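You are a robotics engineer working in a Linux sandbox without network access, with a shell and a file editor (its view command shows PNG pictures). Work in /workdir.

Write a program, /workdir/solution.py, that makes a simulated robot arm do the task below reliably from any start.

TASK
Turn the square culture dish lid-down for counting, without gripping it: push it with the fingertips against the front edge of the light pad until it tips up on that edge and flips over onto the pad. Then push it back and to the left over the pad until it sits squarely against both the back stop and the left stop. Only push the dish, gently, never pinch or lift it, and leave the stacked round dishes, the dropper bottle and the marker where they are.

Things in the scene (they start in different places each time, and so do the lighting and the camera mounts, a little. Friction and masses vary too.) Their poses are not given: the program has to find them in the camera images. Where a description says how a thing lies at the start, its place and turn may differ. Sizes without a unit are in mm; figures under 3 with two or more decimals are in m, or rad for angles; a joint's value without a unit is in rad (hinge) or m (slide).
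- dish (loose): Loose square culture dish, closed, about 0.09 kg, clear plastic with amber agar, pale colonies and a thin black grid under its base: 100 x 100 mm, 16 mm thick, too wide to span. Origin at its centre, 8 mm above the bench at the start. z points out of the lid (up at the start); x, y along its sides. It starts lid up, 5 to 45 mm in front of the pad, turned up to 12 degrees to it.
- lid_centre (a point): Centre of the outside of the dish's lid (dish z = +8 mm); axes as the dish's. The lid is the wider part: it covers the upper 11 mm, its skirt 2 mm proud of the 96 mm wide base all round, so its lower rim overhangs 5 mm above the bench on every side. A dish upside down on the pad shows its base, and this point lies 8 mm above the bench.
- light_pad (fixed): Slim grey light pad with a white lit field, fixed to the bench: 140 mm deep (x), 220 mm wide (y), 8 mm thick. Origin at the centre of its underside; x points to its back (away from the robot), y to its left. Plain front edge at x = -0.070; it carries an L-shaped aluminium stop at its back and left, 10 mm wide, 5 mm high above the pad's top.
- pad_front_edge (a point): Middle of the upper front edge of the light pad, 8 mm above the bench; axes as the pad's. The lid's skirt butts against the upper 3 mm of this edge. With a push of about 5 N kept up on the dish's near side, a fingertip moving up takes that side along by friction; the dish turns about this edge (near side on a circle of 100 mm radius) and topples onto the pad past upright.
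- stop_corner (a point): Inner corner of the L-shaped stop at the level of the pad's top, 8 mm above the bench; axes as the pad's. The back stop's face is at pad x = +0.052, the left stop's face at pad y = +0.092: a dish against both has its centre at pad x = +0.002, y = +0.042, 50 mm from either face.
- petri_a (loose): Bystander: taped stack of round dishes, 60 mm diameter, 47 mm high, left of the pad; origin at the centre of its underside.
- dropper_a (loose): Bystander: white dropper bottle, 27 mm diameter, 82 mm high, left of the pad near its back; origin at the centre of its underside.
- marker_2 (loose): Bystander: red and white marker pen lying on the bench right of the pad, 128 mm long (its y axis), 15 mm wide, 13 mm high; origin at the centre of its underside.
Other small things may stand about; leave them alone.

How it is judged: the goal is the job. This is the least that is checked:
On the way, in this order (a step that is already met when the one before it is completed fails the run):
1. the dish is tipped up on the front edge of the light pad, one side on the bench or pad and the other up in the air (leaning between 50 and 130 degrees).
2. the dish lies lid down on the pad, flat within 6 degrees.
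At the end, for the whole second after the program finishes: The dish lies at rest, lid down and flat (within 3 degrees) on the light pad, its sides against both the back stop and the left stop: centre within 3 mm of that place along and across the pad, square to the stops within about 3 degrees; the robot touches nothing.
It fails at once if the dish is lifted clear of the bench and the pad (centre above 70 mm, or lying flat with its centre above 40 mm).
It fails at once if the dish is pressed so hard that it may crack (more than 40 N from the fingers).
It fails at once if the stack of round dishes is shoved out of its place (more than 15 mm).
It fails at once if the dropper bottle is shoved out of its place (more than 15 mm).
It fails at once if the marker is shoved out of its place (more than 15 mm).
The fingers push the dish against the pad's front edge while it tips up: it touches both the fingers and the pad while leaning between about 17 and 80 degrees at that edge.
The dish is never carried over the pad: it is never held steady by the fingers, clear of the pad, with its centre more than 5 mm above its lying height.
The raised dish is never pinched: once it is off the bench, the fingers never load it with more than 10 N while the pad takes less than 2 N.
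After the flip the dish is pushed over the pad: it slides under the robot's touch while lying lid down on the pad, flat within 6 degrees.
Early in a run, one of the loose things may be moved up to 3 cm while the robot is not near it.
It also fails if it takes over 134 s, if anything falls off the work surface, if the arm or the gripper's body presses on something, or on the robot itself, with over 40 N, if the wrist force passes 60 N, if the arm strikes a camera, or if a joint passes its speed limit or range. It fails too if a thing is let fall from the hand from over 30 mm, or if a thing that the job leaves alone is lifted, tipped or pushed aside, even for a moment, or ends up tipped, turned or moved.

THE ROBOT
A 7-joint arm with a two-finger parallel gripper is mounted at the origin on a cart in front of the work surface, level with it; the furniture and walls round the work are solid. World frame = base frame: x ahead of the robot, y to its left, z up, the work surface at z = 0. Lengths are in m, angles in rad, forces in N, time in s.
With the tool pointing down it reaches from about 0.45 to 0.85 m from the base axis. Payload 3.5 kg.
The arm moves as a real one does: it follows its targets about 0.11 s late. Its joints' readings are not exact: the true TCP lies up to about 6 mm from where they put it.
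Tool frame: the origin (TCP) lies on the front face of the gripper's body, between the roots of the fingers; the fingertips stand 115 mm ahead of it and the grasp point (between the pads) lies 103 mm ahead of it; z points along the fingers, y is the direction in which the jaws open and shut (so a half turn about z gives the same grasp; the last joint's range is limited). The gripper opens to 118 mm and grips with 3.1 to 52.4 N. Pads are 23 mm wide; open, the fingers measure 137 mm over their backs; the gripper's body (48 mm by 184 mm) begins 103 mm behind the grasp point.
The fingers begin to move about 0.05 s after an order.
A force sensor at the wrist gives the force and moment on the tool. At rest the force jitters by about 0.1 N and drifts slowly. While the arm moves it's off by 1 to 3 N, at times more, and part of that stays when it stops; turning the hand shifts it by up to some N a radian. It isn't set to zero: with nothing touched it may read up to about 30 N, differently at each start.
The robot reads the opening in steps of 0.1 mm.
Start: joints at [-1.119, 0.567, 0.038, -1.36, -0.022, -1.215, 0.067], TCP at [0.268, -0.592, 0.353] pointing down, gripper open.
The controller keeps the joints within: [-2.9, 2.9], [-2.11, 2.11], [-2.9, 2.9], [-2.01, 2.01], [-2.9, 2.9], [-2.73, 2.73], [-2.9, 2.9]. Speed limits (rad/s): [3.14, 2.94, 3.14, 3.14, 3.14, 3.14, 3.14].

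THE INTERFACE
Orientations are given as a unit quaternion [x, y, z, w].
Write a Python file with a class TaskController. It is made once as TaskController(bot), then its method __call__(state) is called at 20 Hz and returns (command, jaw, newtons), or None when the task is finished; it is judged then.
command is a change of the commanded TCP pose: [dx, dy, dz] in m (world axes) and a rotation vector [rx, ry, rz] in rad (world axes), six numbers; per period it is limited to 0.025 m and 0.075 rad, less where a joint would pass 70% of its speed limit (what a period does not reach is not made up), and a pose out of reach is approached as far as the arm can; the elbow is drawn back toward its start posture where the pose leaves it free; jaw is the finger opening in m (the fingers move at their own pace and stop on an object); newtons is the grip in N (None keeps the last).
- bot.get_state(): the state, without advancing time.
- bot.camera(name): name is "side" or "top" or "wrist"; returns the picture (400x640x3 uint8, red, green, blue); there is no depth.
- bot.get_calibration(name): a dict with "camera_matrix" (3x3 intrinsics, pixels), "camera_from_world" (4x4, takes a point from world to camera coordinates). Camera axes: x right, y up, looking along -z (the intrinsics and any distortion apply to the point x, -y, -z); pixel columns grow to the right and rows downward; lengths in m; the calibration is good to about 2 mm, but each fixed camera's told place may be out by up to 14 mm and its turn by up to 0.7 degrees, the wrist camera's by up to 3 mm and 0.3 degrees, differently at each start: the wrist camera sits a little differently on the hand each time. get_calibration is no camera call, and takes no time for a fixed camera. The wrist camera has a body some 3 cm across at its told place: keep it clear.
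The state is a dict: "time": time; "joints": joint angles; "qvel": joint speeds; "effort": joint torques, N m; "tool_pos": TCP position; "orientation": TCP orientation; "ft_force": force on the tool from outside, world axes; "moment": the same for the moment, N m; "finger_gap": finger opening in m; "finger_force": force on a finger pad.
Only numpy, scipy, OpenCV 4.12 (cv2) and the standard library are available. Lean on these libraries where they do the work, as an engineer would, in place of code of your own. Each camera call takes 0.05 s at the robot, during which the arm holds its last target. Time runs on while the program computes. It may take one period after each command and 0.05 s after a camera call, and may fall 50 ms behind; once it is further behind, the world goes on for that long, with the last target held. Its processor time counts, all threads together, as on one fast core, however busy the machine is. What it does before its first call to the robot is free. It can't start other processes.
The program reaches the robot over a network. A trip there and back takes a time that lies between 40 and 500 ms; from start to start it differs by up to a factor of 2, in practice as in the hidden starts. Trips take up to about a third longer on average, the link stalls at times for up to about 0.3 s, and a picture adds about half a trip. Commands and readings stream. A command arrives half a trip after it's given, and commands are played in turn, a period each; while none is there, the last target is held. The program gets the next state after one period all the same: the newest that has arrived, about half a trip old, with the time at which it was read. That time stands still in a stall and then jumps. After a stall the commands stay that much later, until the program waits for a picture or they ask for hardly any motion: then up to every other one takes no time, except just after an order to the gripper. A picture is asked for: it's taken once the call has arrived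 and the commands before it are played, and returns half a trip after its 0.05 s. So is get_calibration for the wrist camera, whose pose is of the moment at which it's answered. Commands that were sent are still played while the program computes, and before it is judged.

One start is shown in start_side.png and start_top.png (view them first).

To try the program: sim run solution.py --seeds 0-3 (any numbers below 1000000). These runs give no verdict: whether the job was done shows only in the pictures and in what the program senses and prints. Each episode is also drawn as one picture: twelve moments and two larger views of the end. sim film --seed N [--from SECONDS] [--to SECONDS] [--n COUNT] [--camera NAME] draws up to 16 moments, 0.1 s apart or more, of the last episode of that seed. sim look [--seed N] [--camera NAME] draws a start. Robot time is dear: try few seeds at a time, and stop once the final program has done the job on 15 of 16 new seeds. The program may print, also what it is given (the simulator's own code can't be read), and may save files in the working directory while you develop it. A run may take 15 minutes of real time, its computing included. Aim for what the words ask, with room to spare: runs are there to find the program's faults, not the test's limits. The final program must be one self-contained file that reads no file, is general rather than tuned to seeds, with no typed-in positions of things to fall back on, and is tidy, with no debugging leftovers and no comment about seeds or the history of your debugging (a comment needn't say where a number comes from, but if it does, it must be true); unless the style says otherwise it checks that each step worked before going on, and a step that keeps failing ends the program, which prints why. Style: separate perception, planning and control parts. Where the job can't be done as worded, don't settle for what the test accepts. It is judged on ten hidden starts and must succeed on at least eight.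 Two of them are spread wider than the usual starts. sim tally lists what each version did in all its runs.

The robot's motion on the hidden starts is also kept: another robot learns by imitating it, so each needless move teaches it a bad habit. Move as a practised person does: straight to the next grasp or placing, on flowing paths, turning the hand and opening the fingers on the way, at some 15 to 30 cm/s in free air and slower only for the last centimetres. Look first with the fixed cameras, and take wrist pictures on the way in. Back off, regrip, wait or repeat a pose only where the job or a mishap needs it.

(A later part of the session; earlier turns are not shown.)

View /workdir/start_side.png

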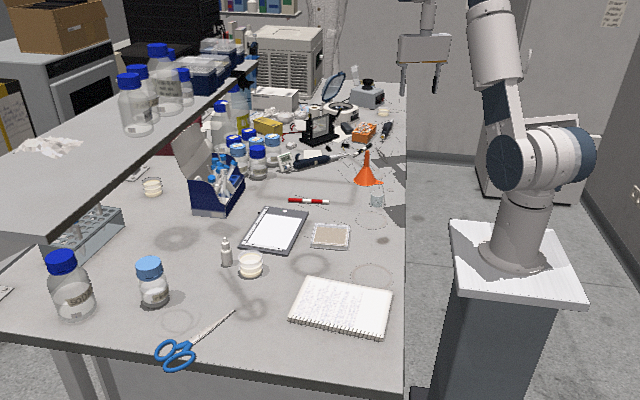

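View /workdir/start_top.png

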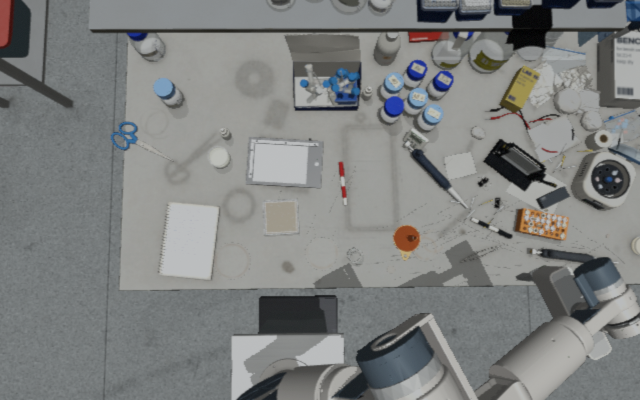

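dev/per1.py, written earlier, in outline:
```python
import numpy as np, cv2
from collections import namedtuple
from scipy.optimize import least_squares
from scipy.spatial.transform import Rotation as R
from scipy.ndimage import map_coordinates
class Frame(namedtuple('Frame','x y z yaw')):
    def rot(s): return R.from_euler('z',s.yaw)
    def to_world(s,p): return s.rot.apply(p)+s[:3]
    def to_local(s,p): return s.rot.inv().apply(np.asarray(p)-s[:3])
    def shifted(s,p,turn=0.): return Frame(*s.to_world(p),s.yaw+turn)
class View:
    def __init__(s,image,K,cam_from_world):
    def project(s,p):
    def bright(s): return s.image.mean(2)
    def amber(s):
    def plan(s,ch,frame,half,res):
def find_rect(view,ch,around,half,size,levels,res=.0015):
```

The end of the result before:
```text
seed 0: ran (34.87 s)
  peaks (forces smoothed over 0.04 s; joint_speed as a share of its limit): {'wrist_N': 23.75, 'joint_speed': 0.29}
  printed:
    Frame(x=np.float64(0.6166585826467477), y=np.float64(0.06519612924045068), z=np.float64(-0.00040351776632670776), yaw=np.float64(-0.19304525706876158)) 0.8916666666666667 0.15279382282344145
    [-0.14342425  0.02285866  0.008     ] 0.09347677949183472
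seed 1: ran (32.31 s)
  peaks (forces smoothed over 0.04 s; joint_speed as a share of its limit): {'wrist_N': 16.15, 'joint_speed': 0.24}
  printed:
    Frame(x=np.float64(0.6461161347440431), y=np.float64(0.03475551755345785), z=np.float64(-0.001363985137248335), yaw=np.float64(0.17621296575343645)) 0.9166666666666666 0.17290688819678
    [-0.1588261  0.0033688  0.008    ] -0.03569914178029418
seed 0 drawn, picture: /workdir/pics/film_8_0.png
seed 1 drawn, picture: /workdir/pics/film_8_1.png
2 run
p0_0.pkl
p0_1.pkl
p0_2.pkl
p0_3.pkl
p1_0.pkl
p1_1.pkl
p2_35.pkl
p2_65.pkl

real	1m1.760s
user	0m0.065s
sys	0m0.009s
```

View /workdir/pics/film_8_0.png

```bash
cd /workdir; cat > dev/v6.py <<'E'
import pickle,sys
sys.path.insert(0,'dev')
from per1 import *
np.set_printoptions(precision=1,suppress=True,linewidth=200)
for fn in sys.argv[1:]:
    log,pics,pad=pickle.load(open(fn,'rb')); pad=Frame(*pad); print(fn)
    f0=[l for l in log if l['tag']=='c'][0]['ft_force']
    for i,l in enumerate(log):
        if l['tag'] in 'cdefg' and l['tag'] and i%4==0:
            r=R.from_quat(l['orientation']); e=pad.to_local(l['tool_pos']+r.apply([0,-(l['finger_gap']/2+.0095),.115]))
            c=e-[-.07,0,.008]
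            print(l['tag'],'%.2f'%l['time'],e*1e3,'R %.1f th %.0f gap %.1f ff %.1f'%(np.hypot(c[0],c[2])*1e3,np.degrees(np.arctan2(c[2],-c[0])),l['finger_gap']*1e3,l['finger_force']),pad.rot.inv().apply(l['ft_force']-f0),np.round(l['joints'],2).tolist())
    ims=[p[1] for p in pics[1:]]; ims+=[ims[0]*0]*(len(ims)%2)
    cv2.imwrite(fn[5:-4]+'.png',np.vstack([np.hstack(ims[i:i+2]) for i in range(0,len(ims),2)])[...,::-1])
E
python3 dev/v6.py data/p2_65.pkl data/p2_35.pkl
```

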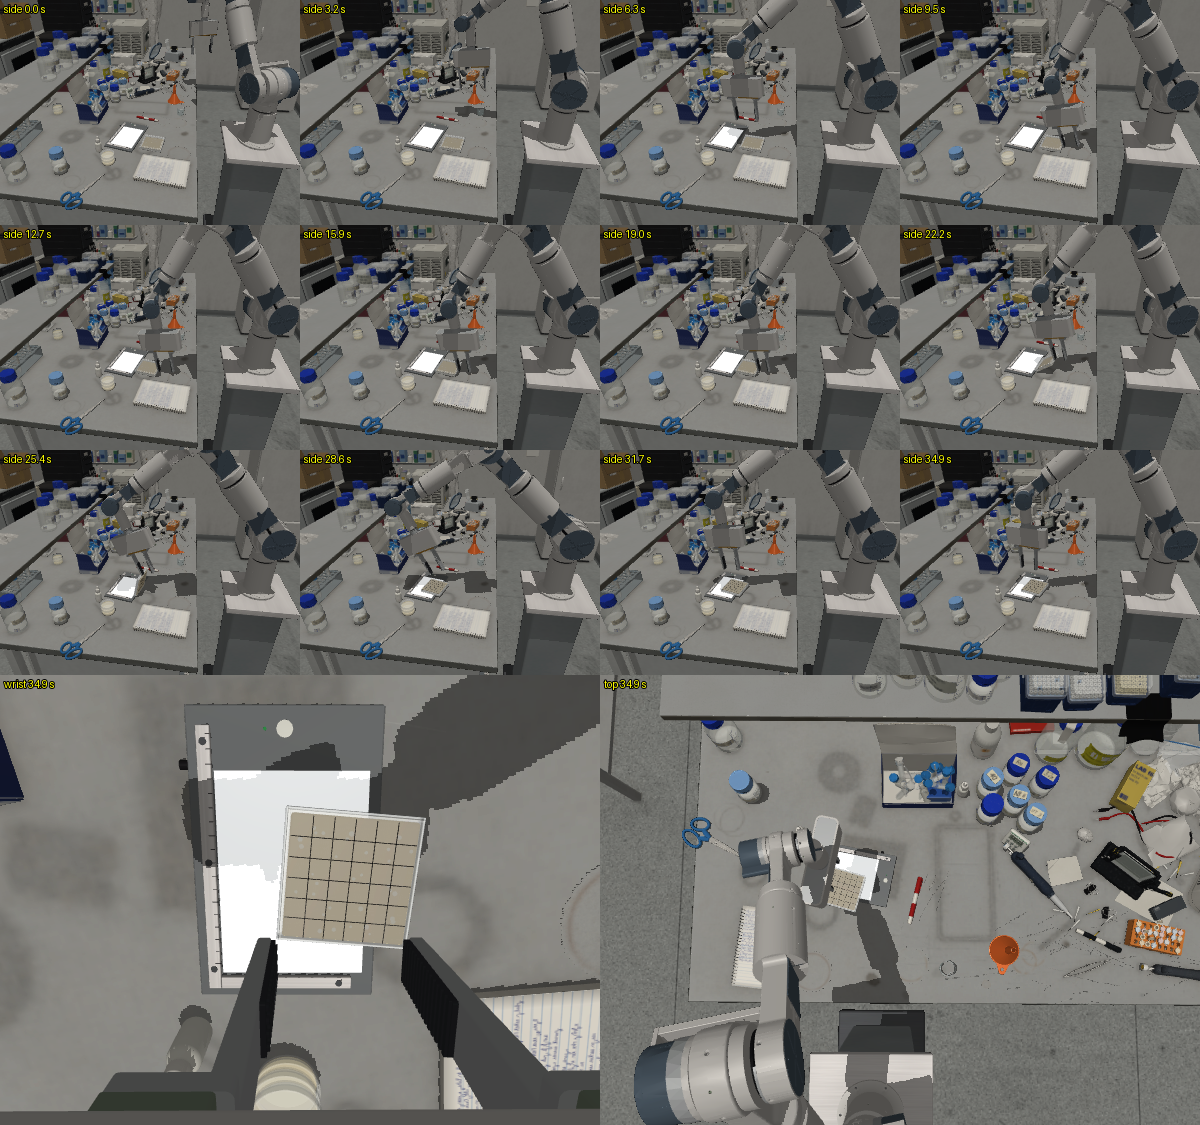

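```text
data/p2_65.pkl
c 8.03 [-206.8   17.6   25.5] R 137.9 th 7 gap 60.1 ff 0.0 [-0.3 -0.1 -1.1] [0.32, 0.62, -0.02, -1.98, 0.17, -0.82, 1.83]
c 8.22 [-204.9   16.3   13.4] R 135.0 th 2 gap 60.1 ff 0.0 [-0.5  0.1 -0.3] [0.32, 0.64, -0.02, -1.98, 0.17, -0.8, 1.83]
c 8.41 [-203.7   15.6    7. ] R 133.7 th -0 gap 60.1 ff 0.0 [-0.4 -0.3 -0.8] [0.31, 0.65, -0.02, -1.98, 0.17, -0.79, 1.83]
c 8.62 [-203.1   16.5    6.5] R 133.2 th -1 gap 60.1 ff 0.0 [-0.2 -0.4 -0.8] [0.31, 0.65, -0.02, -1.98, 0.17, -0.79, 1.83]
c 8.82 [-201.9   17.1    6.3] R 131.9 th -1 gap 60.1 ff 0.0 [-0.4 -0.  -1.1] [0.31, 0.65, -0.02, -1.98, 0.17, -0.78, 1.83]
c 9.03 [-199.9   18.     5.8] R 129.9 th -1 gap 60.1 ff 0.0 [-0.3 -0.3 -0.3] [0.31, 0.65, -0.02, -1.98, 0.18, -0.78, 1.84]
c 9.22 [-197.9   19.1    5.5] R 127.9 th -1 gap 60.1 ff 0.0 [-0.3 -0.6 -0.8] [0.31, 0.65, -0.02, -1.98, 0.18, -0.77, 1.84]
c 9.38 [-195.5   19.4    5.8] R 125.5 th -1 gap 60.1 ff 0.0 [-0.1 -0.1 -0.5] [0.32, 0.65, -0.03, -1.98, 0.18, -0.76, 1.85]
c 9.62 [-191.2   20.8    6.8] R 121.2 th -1 gap 60.1 ff 0.1 [ 0.2 -0.2 -0.4] [0.33, 0.65, -0.03, -1.98, 0.18, -0.75, 1.86]
c 9.82 [-187.8   21.7    6.9] R 117.8 th -1 gap 60.1 ff 0.1 [ 0.1 -0.2 -0.7] [0.33, 0.65, -0.04, -1.98, 0.19, -0.74, 1.87]
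c 10.03 [-183.4   23.2    7.3] R 113.4 th -0 gap 60.1 ff 0.1 [-0.3  0.3 -1.4] [0.33, 0.65, -0.04, -1.98, 0.19, -0.73, 1.88]
c 10.22 [-180.    24.4    7.5] R 110.0 th -0 gap 60.1 ff 0.1 [-0.7  0.  -0.4] [0.34, 0.65, -0.05, -1.98, 0.19, -0.72, 1.89]
c 10.39 [-177.7   25.2    7.6] R 107.7 th -0 gap 60.1 ff 0.1 [-0.1 -0.2 -0.9] [0.34, 0.65, -0.05, -1.98, 0.19, -0.71, 1.89]
c 10.62 [-175.4   25.9    7.7] R 105.4 th -0 gap 60.1 ff 0.1 [ 0.1 -0.4 -0.5] [0.34, 0.65, -0.05, -1.98, 0.19, -0.7, 1.9]
c 10.82 [-174.4   26.2    7.7] R 104.4 th -0 gap 60.1 ff 0.1 [-0.2 -0.4 -0.6] [0.35, 0.65, -0.05, -1.98, 0.19, -0.7, 1.9]
d 11.01 [-174.2   26.3    7.7] R 104.2 th -0 gap 60.1 ff 0.1 [-0.1 -0.2 -0.5] [0.35, 0.65, -0.05, -1.98, 0.19, -0.7, 1.9]
d 11.22 [-174.2   26.3    7.7] R 104.2 th -0 gap 60.1 ff 0.1 [-0.3 -0.2 -0.8] [0.35, 0.65, -0.05, -1.98, 0.19, -0.7, 1.9]
d 11.43 [-174.2   26.3    7.8] R 104.2 th -0 gap 60.1 ff 0.1 [-0.  -0.3 -0.5] [0.35, 0.65, -0.05, -1.98, 0.19, -0.7, 1.9]
d 11.62 [-173.2   26.9    8. ] R 103.2 th 0 gap 60.1 ff 0.1 [-0.2 -0.4 -0.2] [0.35, 0.65, -0.05, -1.98, 0.19, -0.7, 1.9]
d 11.82 [-172.4   27.3    8.2] R 102.4 th 0 gap 60.1 ff 0.1 [-0.  -0.5 -0.7] [0.35, 0.65, -0.05, -1.98, 0.19, -0.7, 1.9]
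d 12.01 [-171.7   27.6    8.4] R 101.7 th 0 gap 60.1 ff 0.2 [-0.2 -0.7 -1. ] [0.35, 0.65, -0.05, -1.98, 0.19, -0.7, 1.9]
d 12.22 [-171.3   28.     8.7] R 101.3 th 0 gap 60.1 ff 0.3 [-0.9 -0.4 -0.7] [0.35, 0.65, -0.05, -1.98, 0.19, -0.7, 1.9]
d 12.41 [-171.3   27.9    9. ] R 101.3 th 1 gap 59.9 ff 0.9 [-2.1  0.6 -0.7] [0.35, 0.65, -0.05, -1.97, 0.19, -0.7, 1.9]
d 12.62 [-171.2   27.1    8.3] R 101.2 th 0 gap 59.9 ff 2.8 [-4.2  2.2  5.5] [0.34, 0.65, -0.05, -1.97, 0.19, -0.71, 1.9]
d 12.82 [-171.2   26.9    8.2] R 101.2 th 0 gap 59.5 ff 3.2 [-4.9  2.5  5.8] [0.34, 0.65, -0.05, -1.97, 0.19, -0.71, 1.9]
d 12.97 [-171.2   26.9    8.3] R 101.2 th 0 gap 58.9 ff 3.2 [-4.9  2.2  5.5] [0.34, 0.65, -0.05, -1.97, 0.19, -0.71, 1.9]
d 13.22 [-171.2   26.9    8.3] R 101.2 th 0 gap 57.8 ff 3.1 [-5.2  2.3  4.5] [0.34, 0.65, -0.05, -1.97, 0.19, -0.71, 1.9]
d 13.43 [-171.2   26.8    8.3] R 101.2 th 0 gap 56.9 ff 3.1 [-5.3  2.2  3.9] [0.34, 0.65, -0.05, -1.97, 0.19, -0.71, 1.9]
d 13.59 [-171.2   26.8    8.3] R 101.2 th 0 gap 56.2 ff 3.1 [-5.5  2.   3.1] [0.34, 0.65, -0.05, -1.97, 0.19, -0.71, 1.9]
d 13.81 [-171.2   26.6    8.4] R 101.2 th 0 gap 55.2 ff 3.1 [-5.9  1.8  2.3] [0.34, 0.66, -0.05, -1.96, 0.19, -0.71, 1.9]
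d 14.02 [-171.2   26.5    8.4] R 101.2 th 0 gap 54.2 ff 3.1 [-5.9  1.8  1.6] [0.34, 0.66, -0.05, -1.96, 0.19, -0.71, 1.9]
d 14.22 [-171.2   26.4    8.4] R 101.2 th 0 gap 53.3 ff 3.1 [-6.   2.   0.6] [0.34, 0.66, -0.05, -1.96, 0.19, -0.71, 1.9]
d 14.42 [-171.2   26.3    8.4] R 101.2 th 0 gap 52.5 ff 3.1 [-6.2  1.8  0.1] [0.34, 0.66, -0.05, -1.96, 0.19, -0.72, 1.9]
d 14.62 [-171.2   26.2    8.5] R 101.2 th 0 gap 51.3 ff 3.1 [-6.2  1.4 -0.2] [0.34, 0.66, -0.05, -1.96, 0.19, -0.72, 1.9]
d 14.82 [-171.2   26.2    8.7] R 101.2 th 0 gap 50.1 ff 3.1 [-6.3  1.6 -0.2] [0.34, 0.66, -0.05, -1.96, 0.19, -0.72, 1.9]
d 15.01 [-171.1   26.2    8.8] R 101.1 th 0 gap 49.0 ff 3.1 [-6.4  1.4 -0.3] [0.34, 0.66, -0.05, -1.96, 0.19, -0.72, 1.9]
d 15.22 [-171.1   26.2    8.9] R 101.1 th 1 gap 47.8 ff 3.1 [-6.3  1.6 -0. ] [0.34, 0.66, -0.05, -1.96, 0.19, -0.72, 1.9]
d 15.39 [-171.1   26.2    9. ] R 101.1 th 1 gap 46.8 ff 3.1 [-6.2  1.3 -0.2] [0.33, 0.66, -0.05, -1.95, 0.19, -0.72, 1.9]
d 15.62 [-171.1   26.1    9.1] R 101.1 th 1 gap 45.3 ff 3.1 [-6.   1.7 -0.3] [0.33, 0.66, -0.05, -1.95, 0.19, -0.72, 1.9]
d 15.82 [-171.1   26.1    9.3] R 101.1 th 1 gap 44.0 ff 3.1 [-6.2  1.4 -0.2] [0.33, 0.66, -0.05, -1.95, 0.19, -0.72, 1.9]
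e 16.02 [-171.1   26.1    9.4] R 101.1 th 1 gap 42.9 ff 3.1 [-6.3  1.5 -0.3] [0.33, 0.66, -0.05, -1.95, 0.19, -0.72, 1.9]
e 16.23 [-171.1   26.1    9.5] R 101.1 th 1 gap 41.6 ff 3.1 [-6.1  1.6 -0.4] [0.33, 0.66, -0.05, -1.95, 0.19, -0.72, 1.9]
e 16.40 [-171.    26.1    9.6] R 101.1 th 1 gap 40.6 ff 3.1 [-6.5  1.3 -0.2] [0.33, 0.66, -0.05, -1.95, 0.19, -0.72, 1.9]
e 16.62 [-171.    26.1    9.7] R 101.0 th 1 gap 40.3 ff 3.1 [-6.2  1.6 -0.3] [0.33, 0.66, -0.05, -1.95, 0.19, -0.72, 1.9]
e 16.82 [-171.    26.1    9.7] R 101.0 th 1 gap 40.3 ff 3.1 [-6.2  1.7 -0.3] [0.33, 0.66, -0.05, -1.95, 0.19, -0.72, 1.9]
f 19.07 [-171.    26.1    9.7] R 101.1 th 1 gap 40.3 ff 3.1 [-6.2  1.4 -0.3] [0.33, 0.66, -0.05, -1.95, 0.19, -0.72, 1.9]
f 19.28 [-171.    26.1    9.7] R 101.0 th 1 gap 40.3 ff 3.1 [-6.4  1.6 -0.2] [0.33, 0.66, -0.05, -1.95, 0.19, -0.72, 1.9]
f 19.48 [-171.    25.9    9.6] R 101.1 th 1 gap 41.0 ff 3.1 [-6.5  1.4 -0.6] [0.33, 0.66, -0.05, -1.95, 0.19, -0.73, 1.9]
f 19.68 [-171.1   25.2   10.6] R 101.1 th 1 gap 45.9 ff 3.1 [-6.3  1.5 -0.6] [0.33, 0.66, -0.05, -1.95, 0.19, -0.73, 1.9]
f 19.88 [-170.4   25.1   15.4] R 100.7 th 4 gap 45.5 ff 3.1 [-6.5  1.  -0.2] [0.33, 0.65, -0.05, -1.94, 0.19, -0.75, 1.9]
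f 20.08 [-169.7   24.9   19.6] R 100.4 th 7 gap 45.5 ff 3.1 [-6.1  1.2 -0.1] [0.33, 0.65, -0.05, -1.94, 0.19, -0.76, 1.9]
f 20.28 [-168.9   24.8   23.7] R 100.1 th 9 gap 45.5 ff 3.1 [-6.   0.8  0.7] [0.33, 0.64, -0.06, -1.94, 0.18, -0.77, 1.9]
f 20.46 [-168.    24.8   27.4] R 99.9 th 11 gap 45.6 ff 3.1 [-6.1  1.1  0.6] [0.33, 0.63, -0.06, -1.93, 0.18, -0.77, 1.9]
f 20.67 [-166.7   24.9   32. ] R 99.6 th 14 gap 45.9 ff 3.1 [-5.8  1.   0.4] [0.33, 0.63, -0.06, -1.93, 0.18, -0.79, 1.91]
f 20.86 [-165.5   25.    36.1] R 99.5 th 16 gap 45.9 ff 3.1 [-5.8  0.3  1.1] [0.33, 0.62, -0.06, -1.92, 0.18, -0.8, 1.91]
f 21.08 [-163.9   25.1   40.9] R 99.5 th 19 gap 45.9 ff 3.1 [-5.6 -0.5  1.2] [0.33, 0.61, -0.06, -1.92, 0.18, -0.81, 1.91]
f 21.27 [-162.4   25.2   44.8] R 99.5 th 22 gap 46.0 ff 3.1 [-5.6 -0.7  1.6] [0.33, 0.61, -0.06, -1.91, 0.17, -0.82, 1.91]
f 21.49 [-160.4   25.5   49.4] R 99.5 th 25 gap 46.2 ff 3.1 [-6.1 -1.8  1.5] [0.33, 0.6, -0.06, -1.9, 0.17, -0.83, 1.91]
f 21.68 [-158.6   25.4   53.2] R 99.5 th 27 gap 45.8 ff 3.2 [-6.  -1.4  1.9] [0.33, 0.6, -0.06, -1.9, 0.17, -0.85, 1.91]
f 21.82 [-156.8   25.    56.6] R 99.5 th 29 gap 44.5 ff 3.2 [-5.   1.3  2.1] [0.32, 0.6, -0.06, -1.88, 0.17, -0.86, 1.91]
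f 22.07 [-153.    23.5   62.8] R 99.5 th 33 gap 43.2 ff 3.2 [-5.5  1.2  3. ] [0.31, 0.6, -0.06, -1.86, 0.17, -0.9, 1.91]
f 22.28 [-149.6   23.2   67.8] R 99.5 th 37 gap 43.3 ff 3.3 [-5.4  1.   3. ] [0.31, 0.6, -0.06, -1.84, 0.17, -0.93, 1.91]
f 22.43 [-146.8   23.3   71.3] R 99.5 th 39 gap 44.0 ff 3.4 [-5.2  1.   3.5] [0.3, 0.6, -0.06, -1.83, 0.17, -0.95, 1.91]
f 22.67 [-143.    23.4   75.7] R 99.6 th 43 gap 44.3 ff 3.4 [-5.3  0.6  3.9] [0.29, 0.6, -0.05, -1.8, 0.17, -0.98, 1.9]
f 22.87 [-139.8   23.4   79. ] R 99.6 th 46 gap 44.3 ff 3.5 [-4.6  1.5  4. ] [0.28, 0.61, -0.05, -1.78, 0.16, -1.01, 1.9]
f 23.08 [-136.2   23.5   82.5] R 99.7 th 48 gap 44.3 ff 3.6 [-5.4  0.8  4.6] [0.27, 0.61, -0.04, -1.76, 0.16, -1.04, 1.9]
f 23.28 [-132.7   23.5   85.5] R 99.7 th 51 gap 44.5 ff 3.6 [-5.1  0.6  4.8] [0.26, 0.62, -0.03, -1.74, 0.16, -1.06, 1.9]
f 23.48 [-129.2   23.5   88.2] R 99.7 th 54 gap 44.5 ff 3.7 [-4.6  0.6  5. ] [0.25, 0.62, -0.03, -1.72, 0.16, -1.09, 1.9]
f 23.67 [-125.6   23.6   90.8] R 99.7 th 56 gap 44.6 ff 3.8 [-5.4  0.9  5.1] [0.24, 0.63, -0.02, -1.7, 0.15, -1.11, 1.9]
f 23.88 [-121.3   23.6   93.6] R 99.8 th 59 gap 44.8 ff 3.9 [-4.2  1.   5.7] [0.23, 0.64, -0.01, -1.68, 0.15, -1.14, 1.9]
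f 24.06 [-117.9   23.7   95.6] R 99.9 th 61 gap 44.8 ff 4.0 [-4.3  1.2  5.6] [0.22, 0.64, -0.0, -1.66, 0.15, -1.16, 1.9]
f 24.06 [-117.9   23.7   95.6] R 99.9 th 61 gap 44.8 ff 4.0 [-4.3  1.2  5.6] [0.22, 0.64, -0.0, -1.66, 0.15, -1.16, 1.9]
f 24.45 [-109.8   23.8   99.7] R 99.9 th 67 gap 44.9 ff 4.3 [-3.8  0.7  7.3] [0.2, 0.66, 0.01, -1.62, 0.14, -1.21, 1.9]
f 24.68 [-107.4   23.8  100.7] R 100.0 th 68 gap 45.9 ff 4.4 [-4.2  1.4  7.4] [0.19, 0.66, 0.02, -1.61, 0.14, -1.22, 1.9]
f 24.88 [-103.3   23.9  102.3] R 100.0 th 71 gap 45.5 ff 4.5 [-3.3  1.5  7.8] [0.18, 0.67, 0.02, -1.59, 0.14, -1.25, 1.9]
f 25.07 [-99.2  23.9 103.7] R 100.1 th 73 gap 45.6 ff 4.7 [-2.8  1.4  8. ] [0.17, 0.68, 0.03, -1.56, 0.14, -1.27, 1.9]
f 25.28 [-94.2  24.  105.2] R 100.2 th 76 gap 45.9 ff 4.9 [-2.6  1.   8.9] [0.16, 0.69, 0.04, -1.54, 0.13, -1.3, 1.9]
f 25.48 [-89.5  24.  106.3] R 100.2 th 79 gap 46.3 ff 5.2 [-2.3  1.7  9.2] [0.15, 0.7, 0.05, -1.52, 0.13, -1.32, 1.91]
f 25.65 [-85.5  24.  107.1] R 100.3 th 81 gap 46.8 ff 5.4 [-2.1  1.5  9.7] [0.14, 0.71, 0.06, -1.5, 0.13, -1.34, 1.91]
f 25.83 [-81.   24.1 107.7] R 100.3 th 84 gap 47.3 ff 5.7 [-1.4  1.5 10.7] [0.14, 0.72, 0.06, -1.47, 0.12, -1.36, 1.91]
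f 26.06 [-75.4  24.2 108.3] R 100.5 th 87 gap 48.0 ff 6.1 [-1.4  1.5 11.7] [0.13, 0.74, 0.07, -1.45, 0.12, -1.39, 1.91]
f 26.27 [-70.2  24.2 108.6] R 100.6 th 90 gap 48.8 ff 6.2 [-1.   1.9 11.3] [0.12, 0.75, 0.08, -1.42, 0.12, -1.41, 1.91]
f 26.48 [-66.1  24.3 108.8] R 100.9 th 92 gap 47.8 ff 6.1 [-0.8  1.7 11.3] [0.11, 0.76, 0.09, -1.4, 0.11, -1.44, 1.91]
f 26.66 [-62.2  24.3 109. ] R 101.3 th 94 gap 46.9 ff 6.5 [-0.4  2.7 12.3] [0.1, 0.78, 0.1, -1.37, 0.11, -1.46, 1.91]
f 26.86 [-57.5  24.3 108.9] R 101.6 th 97 gap 46.8 ff 7.0 [-0.2  2.1 13.2] [0.1, 0.78, 0.1, -1.36, 0.11, -1.47, 1.92]
g 26.92 [-55.8  24.3 108.8] R 101.7 th 98 gap 47.3 ff 7.3 [ 0.5  2.4 13.5] [0.09, 0.79, 0.1, -1.35, 0.1, -1.47, 1.92]
g 27.28 [-45.   24.4 107.5] R 102.5 th 104 gap 50.8 ff 9.6 [ 3.2  2.5 17.7] [0.09, 0.8, 0.11, -1.33, 0.1, -1.48, 1.92]
g 27.48 [-35.9  24.4 105.4] R 103.2 th 109 gap 58.3 ff 11.6 [ 5.5  2.8 22. ] [0.08, 0.81, 0.12, -1.31, 0.09, -1.49, 1.92]
g 27.68 [-35.4  23.6 100.5] R 98.7 th 111 gap 59.9 ff 0.0 [-0.3 -0.4 -1.7] [0.08, 0.81, 0.12, -1.31, 0.09, -1.49, 1.92]
g 27.86 [-35.8  25.4 100.3] R 98.4 th 110 gap 60.1 ff 0.0 [-0.3 -0.4 -1. ] [0.08, 0.81, 0.13, -1.31, 0.09, -1.49, 1.93]
g 30.15 [-36.1  26.3 100.8] R 98.8 th 110 gap 60.1 ff 0.0 [-0.3 -0.4 -1. ] [0.07, 0.81, 0.14, -1.31, 0.08, -1.49, 1.93]
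g 30.48 [-36.1  26.3 100.8] R 98.8 th 110 gap 60.1 ff 0.0 [-0.2 -0.2 -1.1] [0.07, 0.81, 0.14, -1.31, 0.08, -1.49, 1.93]
g 30.73 [-36.5  26.1 100.9] R 98.7 th 110 gap 60.1 ff 0.0 [-0.5 -0.1 -1.3] [0.07, 0.81, 0.14, -1.31, 0.08, -1.49, 1.93]
g 30.91 [-34.7  25.8 102.3] R 100.7 th 111 gap 60.1 ff 0.0 [-0.3 -0.5 -0.7] [0.07, 0.8, 0.14, -1.32, 0.08, -1.47, 1.93]
g 31.09 [-29.6  25.9 104.6] R 104.7 th 113 gap 60.1 ff 0.0 [ 0.  -0.5 -1. ] [0.08, 0.78, 0.13, -1.36, 0.07, -1.42, 1.93]
g 31.27 [-22.9  26.1 109.2] R 111.7 th 115 gap 60.1 ff 0.0 [-0.1  0.5 -1.6] [0.1, 0.74, 0.11, -1.4, 0.06, -1.34, 1.93]
g 31.52 [-11.4  26.3 117. ] R 123.8 th 118 gap 60.1 ff 0.0 [-0.1 -0.3 -0.3] [0.13, 0.68, 0.08, -1.48, 0.04, -1.2, 1.94]
g 31.71 [ -3.4  26.3 122.5] R 132.5 th 120 gap 60.1 ff 0.0 [-0.6 -0.1 -0.5] [0.16, 0.64, 0.05, -1.54, 0.03, -1.1, 1.95]
g 31.82 [  0.8  26.4 125.4] R 137.1 th 121 gap 60.1 ff 0.0 [ 0.7  0.2 -0. ] [0.18, 0.62, 0.04, -1.57, 0.02, -1.04, 1.96]
g 32.12 [  8.6  26.4 130.8] R 145.8 th 123 gap 60.1 ff 0.0 [-0.1 -0.   0.1] [0.21, 0.59, 0.01, -1.63, 0.0, -0.93, 1.98]
data/p2_35.pkl
c 7.45 [-221.3    4.7   15.5] R 151.4 th 3 gap 60.1 ff 0.0 [0.7 0.2 0.3] [0.19, 0.66, -0.13, -1.99, 0.08, -0.8, 1.43]
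c 7.65 [-220.2    5.5    7.2] R 150.2 th -0 gap 60.1 ff 0.0 [ 0.4  0.1 -0.4] [0.18, 0.68, -0.13, -1.99, 0.08, -0.78, 1.43]
c 7.84 [-219.7    5.2    6.5] R 149.7 th -1 gap 60.1 ff 0.0 [0.4 0.6 0. ] [0.18, 0.68, -0.13, -1.99, 0.08, -0.78, 1.43]
c 8.06 [-218.7    5.1    6.2] R 148.7 th -1 gap 60.1 ff 0.0 [0.2 0.7 0. ] [0.18, 0.68, -0.13, -1.99, 0.08, -0.78, 1.43]
c 8.26 [-216.8    5.1    5.9] R 146.8 th -1 gap 60.1 ff 0.0 [ 0.1  0.3 -0.3] [0.18, 0.68, -0.13, -1.99, 0.08, -0.77, 1.43]
c 8.42 [-211.8    4.8    6.1] R 141.9 th -1 gap 60.1 ff 0.0 [0.5 0.3 0.3] [0.18, 0.68, -0.12, -1.99, 0.08, -0.77, 1.43]
c 8.65 [-205.6    4.5    6.1] R 135.6 th -1 gap 60.1 ff 0.1 [-0.1  0.5 -0.4] [0.18, 0.68, -0.12, -1.98, 0.08, -0.76, 1.42]
c 8.86 [-199.8    4.1    6.3] R 129.8 th -1 gap 60.1 ff 0.1 [-0.1 -0.1 -0.2] [0.17, 0.68, -0.12, -1.98, 0.08, -0.75, 1.42]
c 9.05 [-194.1    3.5    7.1] R 124.1 th -0 gap 60.1 ff 0.1 [ 0.5  0.2 -0.6] [0.17, 0.68, -0.12, -1.97, 0.08, -0.74, 1.42]
c 9.26 [-188.6    2.9    7.4] R 118.6 th -0 gap 60.1 ff 0.1 [ 0.3  0.5 -0.1] [0.17, 0.68, -0.12, -1.97, 0.08, -0.73, 1.41]
c 9.46 [-183.7    2.4    7.5] R 113.7 th -0 gap 60.1 ff 0.1 [ 0.1  0.6 -0.7] [0.17, 0.67, -0.12, -1.97, 0.08, -0.72, 1.41]
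c 9.63 [-180.1    2.1    7.6] R 110.1 th -0 gap 60.1 ff 0.1 [ 0.1  0.4 -0.3] [0.17, 0.67, -0.12, -1.96, 0.08, -0.72, 1.41]
c 9.85 [-176.6    1.8    7.7] R 106.6 th -0 gap 60.1 ff 0.1 [-0.   0.4 -0. ] [0.17, 0.67, -0.11, -1.96, 0.08, -0.71, 1.41]
c 10.02 [-174.9    1.7    7.7] R 104.9 th -0 gap 60.1 ff 0.1 [ 0.1  0.6 -0.5] [0.17, 0.67, -0.11, -1.96, 0.08, -0.71, 1.4]
c 10.24 [-174.2    1.7    7.8] R 104.2 th -0 gap 60.1 ff 0.1 [ 0.2  0.4 -0.2] [0.17, 0.67, -0.11, -1.96, 0.08, -0.71, 1.4]
d 10.44 [-174.2    1.6    7.8] R 104.2 th -0 gap 60.1 ff 0.1 [ 0.3  0.3 -0.1] [0.17, 0.67, -0.11, -1.96, 0.08, -0.71, 1.4]
d 10.66 [-174.2    1.6    7.8] R 104.2 th -0 gap 60.1 ff 0.1 [ 0.1  0.5 -0.1] [0.17, 0.67, -0.11, -1.96, 0.08, -0.71, 1.4]
d 10.85 [-173.7    1.6    7.9] R 103.7 th -0 gap 59.9 ff 1.4 [-2.5  1.3 -0.3] [0.17, 0.67, -0.11, -1.96, 0.08, -0.71, 1.4]
d 11.06 [-173.6    1.6    8. ] R 103.6 th -0 gap 59.9 ff 3.1 [-6.   1.6 -0.1] [0.17, 0.67, -0.11, -1.96, 0.08, -0.71, 1.4]
d 11.24 [-173.6    1.5    8.3] R 103.6 th 0 gap 58.3 ff 3.1 [-6.   2.4 -0.2] [0.17, 0.67, -0.11, -1.96, 0.08, -0.71, 1.4]
d 11.46 [-173.5    1.6    8.8] R 103.5 th 0 gap 56.8 ff 3.1 [-5.9  0.5 -0.1] [0.17, 0.67, -0.11, -1.96, 0.07, -0.71, 1.4]
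d 11.65 [-173.4    1.7    9.1] R 103.4 th 1 gap 55.5 ff 3.1 [-5.9  0.2 -0.1] [0.17, 0.67, -0.11, -1.96, 0.07, -0.71, 1.4]
d 11.86 [-173.4    1.7    9.6] R 103.4 th 1 gap 53.9 ff 3.1 [-6.1  0.2  0.1] [0.17, 0.67, -0.11, -1.95, 0.07, -0.71, 1.4]
d 12.06 [-173.3    1.7   10. ] R 103.3 th 1 gap 52.5 ff 3.1 [-5.9  0.1  0.1] [0.17, 0.67, -0.11, -1.95, 0.07, -0.71, 1.4]
d 12.25 [-173.3    1.7   10.4] R 103.3 th 1 gap 51.1 ff 3.1 [-5.8  0.1  0. ] [0.17, 0.67, -0.11, -1.95, 0.07, -0.72, 1.4]
d 12.46 [-173.3    1.6   10.8] R 103.3 th 2 gap 49.6 ff 3.1 [-6.1  0.9  0.2] [0.17, 0.67, -0.11, -1.95, 0.07, -0.72, 1.4]
d 12.66 [-173.2    1.6   11.2] R 103.3 th 2 gap 48.2 ff 3.1 [-6.1  1.1  0.3] [0.17, 0.67, -0.11, -1.95, 0.07, -0.72, 1.4]
d 12.86 [-173.2    1.6   11.6] R 103.2 th 2 gap 46.8 ff 3.1 [-6.1  1.1  0.2] [0.17, 0.67, -0.11, -1.95, 0.07, -0.72, 1.4]
d 13.06 [-173.1    1.6   12. ] R 103.2 th 2 gap 45.3 ff 3.1 [-6.2  0.9  0.2] [0.17, 0.67, -0.11, -1.94, 0.07, -0.72, 1.41]
d 13.26 [-173.1    1.7   12. ] R 103.2 th 2 gap 44.2 ff 3.1 [-5.9  1.   0.1] [0.17, 0.68, -0.11, -1.94, 0.07, -0.72, 1.41]
d 13.46 [-173.1    1.7   12. ] R 103.1 th 2 gap 43.2 ff 3.1 [-5.8  0.8  0.2] [0.17, 0.68, -0.11, -1.94, 0.07, -0.72, 1.41]
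d 13.64 [-173.1    1.7   12.1] R 103.1 th 2 gap 42.0 ff 3.1 [-5.9  0.8  0.1] [0.17, 0.68, -0.11, -1.94, 0.07, -0.72, 1.41]
d 13.86 [-173.     1.7   12.2] R 103.1 th 2 gap 40.8 ff 3.1 [-5.8  1.3 -0.2] [0.17, 0.68, -0.11, -1.94, 0.07, -0.72, 1.41]
d 14.06 [-173.1    1.7   12.4] R 103.2 th 2 gap 39.5 ff 3.1 [-5.8  1.1 -0.1] [0.17, 0.68, -0.11, -1.94, 0.07, -0.72, 1.41]
d 14.26 [-173.     1.7   12.5] R 103.1 th 3 gap 38.3 ff 3.1 [-6.   0.8  0.3] [0.17, 0.68, -0.11, -1.93, 0.07, -0.73, 1.41]
d 14.46 [-173.     1.7   12.6] R 103.1 th 3 gap 37.0 ff 3.1 [-6.   1.2 -0.1] [0.17, 0.68, -0.11, -1.93, 0.07, -0.73, 1.41]
d 14.65 [-173.     1.7   12.7] R 103.1 th 3 gap 35.9 ff 3.1 [-6.   0.7  0.2] [0.17, 0.68, -0.11, -1.93, 0.07, -0.73, 1.41]
d 14.85 [-173.     1.7   12.9] R 103.1 th 3 gap 34.7 ff 3.1 [-6.   0.9  0.4] [0.17, 0.68, -0.11, -1.93, 0.07, -0.73, 1.41]
d 15.03 [-173.     1.7   13. ] R 103.1 th 3 gap 33.6 ff 3.1 [-6.   0.6  0.3] [0.17, 0.68, -0.11, -1.93, 0.07, -0.73, 1.41]
d 15.25 [-172.9    1.7   13.1] R 103.1 th 3 gap 32.3 ff 3.1 [-6.   0.7 -0. ] [0.17, 0.68, -0.11, -1.93, 0.07, -0.73, 1.41]
e 15.43 [-172.9    1.7   13.2] R 103.1 th 3 gap 31.2 ff 3.1 [-6.   0.4  0.4] [0.17, 0.68, -0.11, -1.93, 0.07, -0.73, 1.41]
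e 15.65 [-172.9    1.8   13.4] R 103.0 th 3 gap 29.9 ff 3.1 [-6.   0.4  0. ] [0.17, 0.68, -0.11, -1.92, 0.07, -0.73, 1.41]
e 15.85 [-172.9    1.8   13.4] R 103.0 th 3 gap 29.6 ff 3.1 [-5.9  0.4  0.3] [0.17, 0.68, -0.11, -1.92, 0.07, -0.73, 1.41]
e 16.06 [-172.9    1.8   13.4] R 103.0 th 3 gap 29.6 ff 3.1 [-5.9  0.3 -0. ] [0.17, 0.68, -0.11, -1.92, 0.07, -0.73, 1.41]
e 16.26 [-172.9    1.8   13.4] R 103.0 th 3 gap 29.6 ff 3.1 [-6.   0.3  0.2] [0.17, 0.68, -0.11, -1.92, 0.07, -0.73, 1.41]
f 17.82 [-172.9    1.8   13.4] R 103.0 th 3 gap 29.6 ff 3.1 [-6.   0.4  0. ] [0.17, 0.68, -0.11, -1.92, 0.07, -0.73, 1.41]
f 18.03 [-172.9    1.8   13.4] R 103.0 th 3 gap 29.6 ff 3.1 [-6.   0.2  0.2] [0.17, 0.68, -0.11, -1.92, 0.07, -0.73, 1.41]
f 18.23 [-173.     2.    13.4] R 103.1 th 3 gap 33.5 ff 3.1 [-6.  -1.4  0.3] [0.17, 0.68, -0.11, -1.92, 0.07, -0.74, 1.41]
f 18.44 [-172.4    2.1   17.6] R 102.8 th 5 gap 35.3 ff 3.1 [-5.7 -0.8  0.8] [0.17, 0.68, -0.11, -1.92, 0.07, -0.75, 1.41]
f 18.63 [-171.5    2.2   21.7] R 102.5 th 8 gap 35.6 ff 3.1 [-5.7 -1.1  0.5] [0.17, 0.67, -0.11, -1.92, 0.07, -0.76, 1.41]
f 18.84 [-170.4    2.3   26.2] R 102.1 th 10 gap 36.2 ff 3.1 [-5.7 -0.8  1. ] [0.17, 0.66, -0.11, -1.91, 0.07, -0.77, 1.41]
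f 19.04 [-169.3    2.4   30.6] R 101.9 th 13 gap 36.5 ff 3.1 [-6.  -1.5  0.7] [0.17, 0.65, -0.11, -1.91, 0.07, -0.78, 1.41]
f 19.24 [-168.2    2.4   34.9] R 101.8 th 15 gap 36.5 ff 3.1 [-5.3 -1.1  1. ] [0.17, 0.65, -0.11, -1.9, 0.07, -0.79, 1.41]
f 19.44 [-166.8    2.4   39.2] R 101.7 th 18 gap 36.3 ff 3.1 [-5.5 -1.   1.2] [0.17, 0.64, -0.11, -1.9, 0.06, -0.8, 1.41]
f 19.63 [-165.4    2.4   43.3] R 101.8 th 20 gap 36.0 ff 3.1 [-5.8 -0.9  1.5] [0.17, 0.64, -0.11, -1.89, 0.06, -0.81, 1.42]
f 19.83 [-163.8    2.4   47.4] R 101.7 th 23 gap 36.0 ff 3.1 [-5.3 -0.5  1.6] [0.17, 0.63, -0.11, -1.89, 0.06, -0.83, 1.42]
f 20.02 [-162.1    2.3   51.2] R 101.7 th 25 gap 35.9 ff 3.1 [-5.7  0.1  1.9] [0.17, 0.63, -0.11, -1.88, 0.06, -0.84, 1.42]
f 20.23 [-159.9    2.2   55.6] R 101.7 th 28 gap 35.9 ff 3.2 [-5.2  1.2  2.4] [0.17, 0.62, -0.11, -1.87, 0.06, -0.85, 1.42]
f 20.44 [-157.2    2.    60.4] R 101.7 th 31 gap 36.3 ff 3.2 [-4.8  2.5  2.1] [0.17, 0.62, -0.11, -1.85, 0.06, -0.88, 1.42]
f 20.62 [-154.1    1.4   65.2] R 101.7 th 34 gap 37.0 ff 3.2 [-5.7  1.5  2.9] [0.17, 0.62, -0.11, -1.84, 0.05, -0.9, 1.43]
f 20.82 [-150.2    0.7   70.5] R 101.7 th 38 gap 38.8 ff 3.3 [-5.3  2.2  3.8] [0.17, 0.62, -0.11, -1.82, 0.05, -0.93, 1.43]
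f 21.04 [-146.6    0.6   74.9] R 101.7 th 41 gap 39.5 ff 3.4 [-5.1  0.5  4.2] [0.17, 0.63, -0.11, -1.8, 0.04, -0.96, 1.44]
f 21.24 [-143.3    0.8   78.4] R 101.7 th 44 gap 39.8 ff 3.5 [-4.8 -0.6  4.1] [0.17, 0.63, -0.1, -1.77, 0.04, -0.99, 1.44]
f 21.44 [-140.     0.9   81.8] R 101.7 th 47 gap 40.2 ff 3.5 [-4.8 -0.5  4.7] [0.16, 0.63, -0.1, -1.75, 0.03, -1.02, 1.45]
f 21.64 [-136.4    0.9   84.9] R 101.6 th 49 gap 40.8 ff 3.6 [-4.2 -0.1  5.2] [0.16, 0.64, -0.09, -1.73, 0.03, -1.05, 1.45]
f 21.80 [-133.5    0.9   87.3] R 101.6 th 51 gap 41.0 ff 3.7 [-4.1  0.1  5.7] [0.16, 0.64, -0.09, -1.72, 0.03, -1.07, 1.46]
f 22.04 [-128.9    0.9   90.8] R 101.6 th 55 gap 41.8 ff 3.8 [-3.9 -0.1  5.7] [0.15, 0.65, -0.08, -1.69, 0.02, -1.1, 1.46]
f 22.24 [-124.9    0.9   93.5] R 101.6 th 57 gap 42.3 ff 3.9 [-3.5  0.2  6.2] [0.15, 0.66, -0.07, -1.67, 0.01, -1.13, 1.47]
f 22.44 [-120.7    0.9   96. ] R 101.5 th 60 gap 43.0 ff 4.0 [-3.2  0.1  6.9] [0.14, 0.66, -0.06, -1.64, 0.01, -1.16, 1.47]
f 22.64 [-116.4    1.    98.3] R 101.5 th 63 gap 43.8 ff 4.2 [-3.9 -0.2  7.5] [0.14, 0.67, -0.06, -1.62, 0.0, -1.18, 1.48]
f 22.84 [-112.     1.   100.5] R 101.5 th 66 gap 44.5 ff 4.3 [-3.1  0.7  7.8] [0.13, 0.68, -0.05, -1.6, -0.0, -1.21, 1.48]
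f 23.04 [-107.4    1.   102.4] R 101.5 th 68 gap 45.3 ff 4.5 [-2.9  0.6  7.8] [0.13, 0.69, -0.04, -1.57, -0.01, -1.24, 1.49]
f 23.24 [-102.6    1.   104.1] R 101.5 th 71 gap 46.3 ff 4.7 [-2.5  0.5  8.9] [0.13, 0.7, -0.03, -1.55, -0.01, -1.26, 1.49]
f 23.44 [-97.7   1.1 105.6] R 101.5 th 74 gap 47.5 ff 5.0 [-2.3  0.7  9. ] [0.12, 0.71, -0.02, -1.52, -0.02, -1.29, 1.5]
f 23.63 [-92.9   1.1 106.8] R 101.5 th 77 gap 48.6 ff 5.3 [-2.3  0.7  9.7] [0.12, 0.72, -0.02, -1.5, -0.02, -1.31, 1.5]
f 23.83 [-87.7   1.1 107.9] R 101.4 th 80 gap 50.2 ff 5.6 [-1.3  0.6 10.7] [0.11, 0.73, -0.01, -1.48, -0.02, -1.34, 1.51]
f 24.04 [-82.    1.2 108.7] R 101.4 th 83 gap 52.1 ff 6.0 [-0.6  1.4 11.6] [0.11, 0.75, -0.0, -1.45, -0.03, -1.37, 1.51]
f 24.24 [-76.4   1.2 109.2] R 101.4 th 86 gap 54.2 ff 6.5 [-0.1  1.  12.7] [0.11, 0.76, 0.01, -1.42, -0.03, -1.39, 1.52]
f 24.43 [-71.8   1.3 109.6] R 101.6 th 89 gap 55.1 ff 6.2 [-0.4  1.  11.9] [0.1, 0.77, 0.01, -1.4, -0.04, -1.42, 1.52]
f 24.64 [-66.5   1.3 109.8] R 101.9 th 92 gap 56.1 ff 6.6 [ 0.4  1.4 12.5] [0.1, 0.78, 0.02, -1.37, -0.04, -1.44, 1.53]
f 24.84 [-61.    1.3 109.8] R 102.2 th 95 gap 57.8 ff 7.2 [ 0.9  1.6 14.1] [0.1, 0.8, 0.03, -1.34, -0.05, -1.47, 1.53]
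f 25.04 [-55.2   1.4 109.4] R 102.5 th 98 gap 59.8 ff 7.5 [ 2.   1.5 14.8] [0.09, 0.81, 0.04, -1.31, -0.05, -1.49, 1.53]
f 25.23 [-50.5   1.4 109. ] R 102.8 th 101 gap 59.9 ff 7.2 [ 2.7  1.4 14.1] [0.09, 0.82, 0.04, -1.29, -0.06, -1.51, 1.54]
f 25.44 [-45.7   1.5 108.3] R 103.2 th 104 gap 59.9 ff 5.7 [ 2.6  1.  11. ] [0.09, 0.83, 0.05, -1.28, -0.06, -1.52, 1.54]
f 25.63 [-41.3   1.5 107.5] R 103.6 th 106 gap 59.9 ff 4.8 [2.9 0.8 9.1] [0.09, 0.84, 0.05, -1.26, -0.06, -1.52, 1.54]
g 25.84 [-36.6   1.6 106.4] R 103.9 th 109 gap 59.9 ff 3.9 [3.3 1.1 7.3] [0.09, 0.85, 0.06, -1.25, -0.06, -1.53, 1.54]
g 26.04 [-32.2   1.6 105.1] R 104.2 th 111 gap 60.1 ff 1.9 [2.5 0.3 3.6] [0.08, 0.86, 0.06, -1.23, -0.07, -1.54, 1.55]
g 26.23 [-33.7   1.6 102.8] R 101.5 th 111 gap 60.1 ff 0.0 [ 1.1  0.1 -0.6] [0.08, 0.86, 0.06, -1.23, -0.07, -1.54, 1.55]
g 26.43 [-34.8   1.6 101.4] R 99.8 th 111 gap 60.1 ff 0.0 [ 0.8  0.2 -0.7] [0.08, 0.86, 0.07, -1.23, -0.07, -1.55, 1.55]
g 26.60 [-35.1   1.6 101.2] R 99.5 th 111 gap 60.1 ff 0.0 [ 0.9  0.4 -0.5] [0.08, 0.86, 0.07, -1.23, -0.07, -1.55, 1.55]
g 28.20 [-36.1   1.6 100.6] R 98.6 th 110 gap 60.1 ff 0.0 [ 0.9  0.4 -0.4] [0.08, 0.86, 0.07, -1.23, -0.07, -1.55, 1.55]
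g 28.35 [-36.1   1.6 100.6] R 98.6 th 110 gap 60.1 ff 0.0 [ 0.9  0.3 -0.4] [0.08, 0.86, 0.07, -1.23, -0.07, -1.55, 1.55]
g 28.60 [-37.    2.   98.4] R 96.2 th 110 gap 60.1 ff 0.0 [ 0.8 -0.2 -0.8] [0.08, 0.86, 0.07, -1.25, -0.07, -1.53, 1.55]
g 28.79 [-29.9   2.6 103.1] R 103.2 th 113 gap 60.1 ff 0.0 [1.2 0.8 0.2] [0.08, 0.83, 0.07, -1.28, -0.07, -1.47, 1.55]
g 28.99 [-22.3   1.  108.4] R 111.2 th 115 gap 60.1 ff 0.0 [ 0.8  0.4 -0. ] [0.08, 0.78, 0.06, -1.34, -0.06, -1.37, 1.54]
g 29.20 [-13.1  -0.7 114.7] R 121.0 th 118 gap 60.1 ff 0.0 [ 0.   0.5 -0.3] [0.08, 0.73, 0.04, -1.42, -0.05, -1.25, 1.53]
g 29.40 [ -4.2  -0.6 120.7] R 130.5 th 120 gap 60.1 ff 0.0 [ 0.3  1.2 -0.1] [0.08, 0.68, 0.03, -1.48, -0.04, -1.13, 1.52]
g 29.59 [  2.8  -0.4 125.6] R 138.3 th 122 gap 60.1 ff 0.0 [ 0.9  0.1 -0.1] [0.09, 0.65, 0.02, -1.54, -0.02, -1.03, 1.52]
g 29.76 [  6.9  -0.3 128.5] R 142.9 th 123 gap 60.1 ff 0.0 [-0.3  0.3 -0. ] [0.09, 0.63, 0.02, -1.57, -0.02, -0.97, 1.51]
g 29.99 [  9.5   0.6 130.3] R 145.9 th 123 gap 60.1 ff 0.0 [0.2 0.4 0. ] [0.1, 0.62, 0.01, -1.59, -0.01, -0.94, 1.51]
```

View /workdir/p2_65.png

View /workdir/p2_35.png

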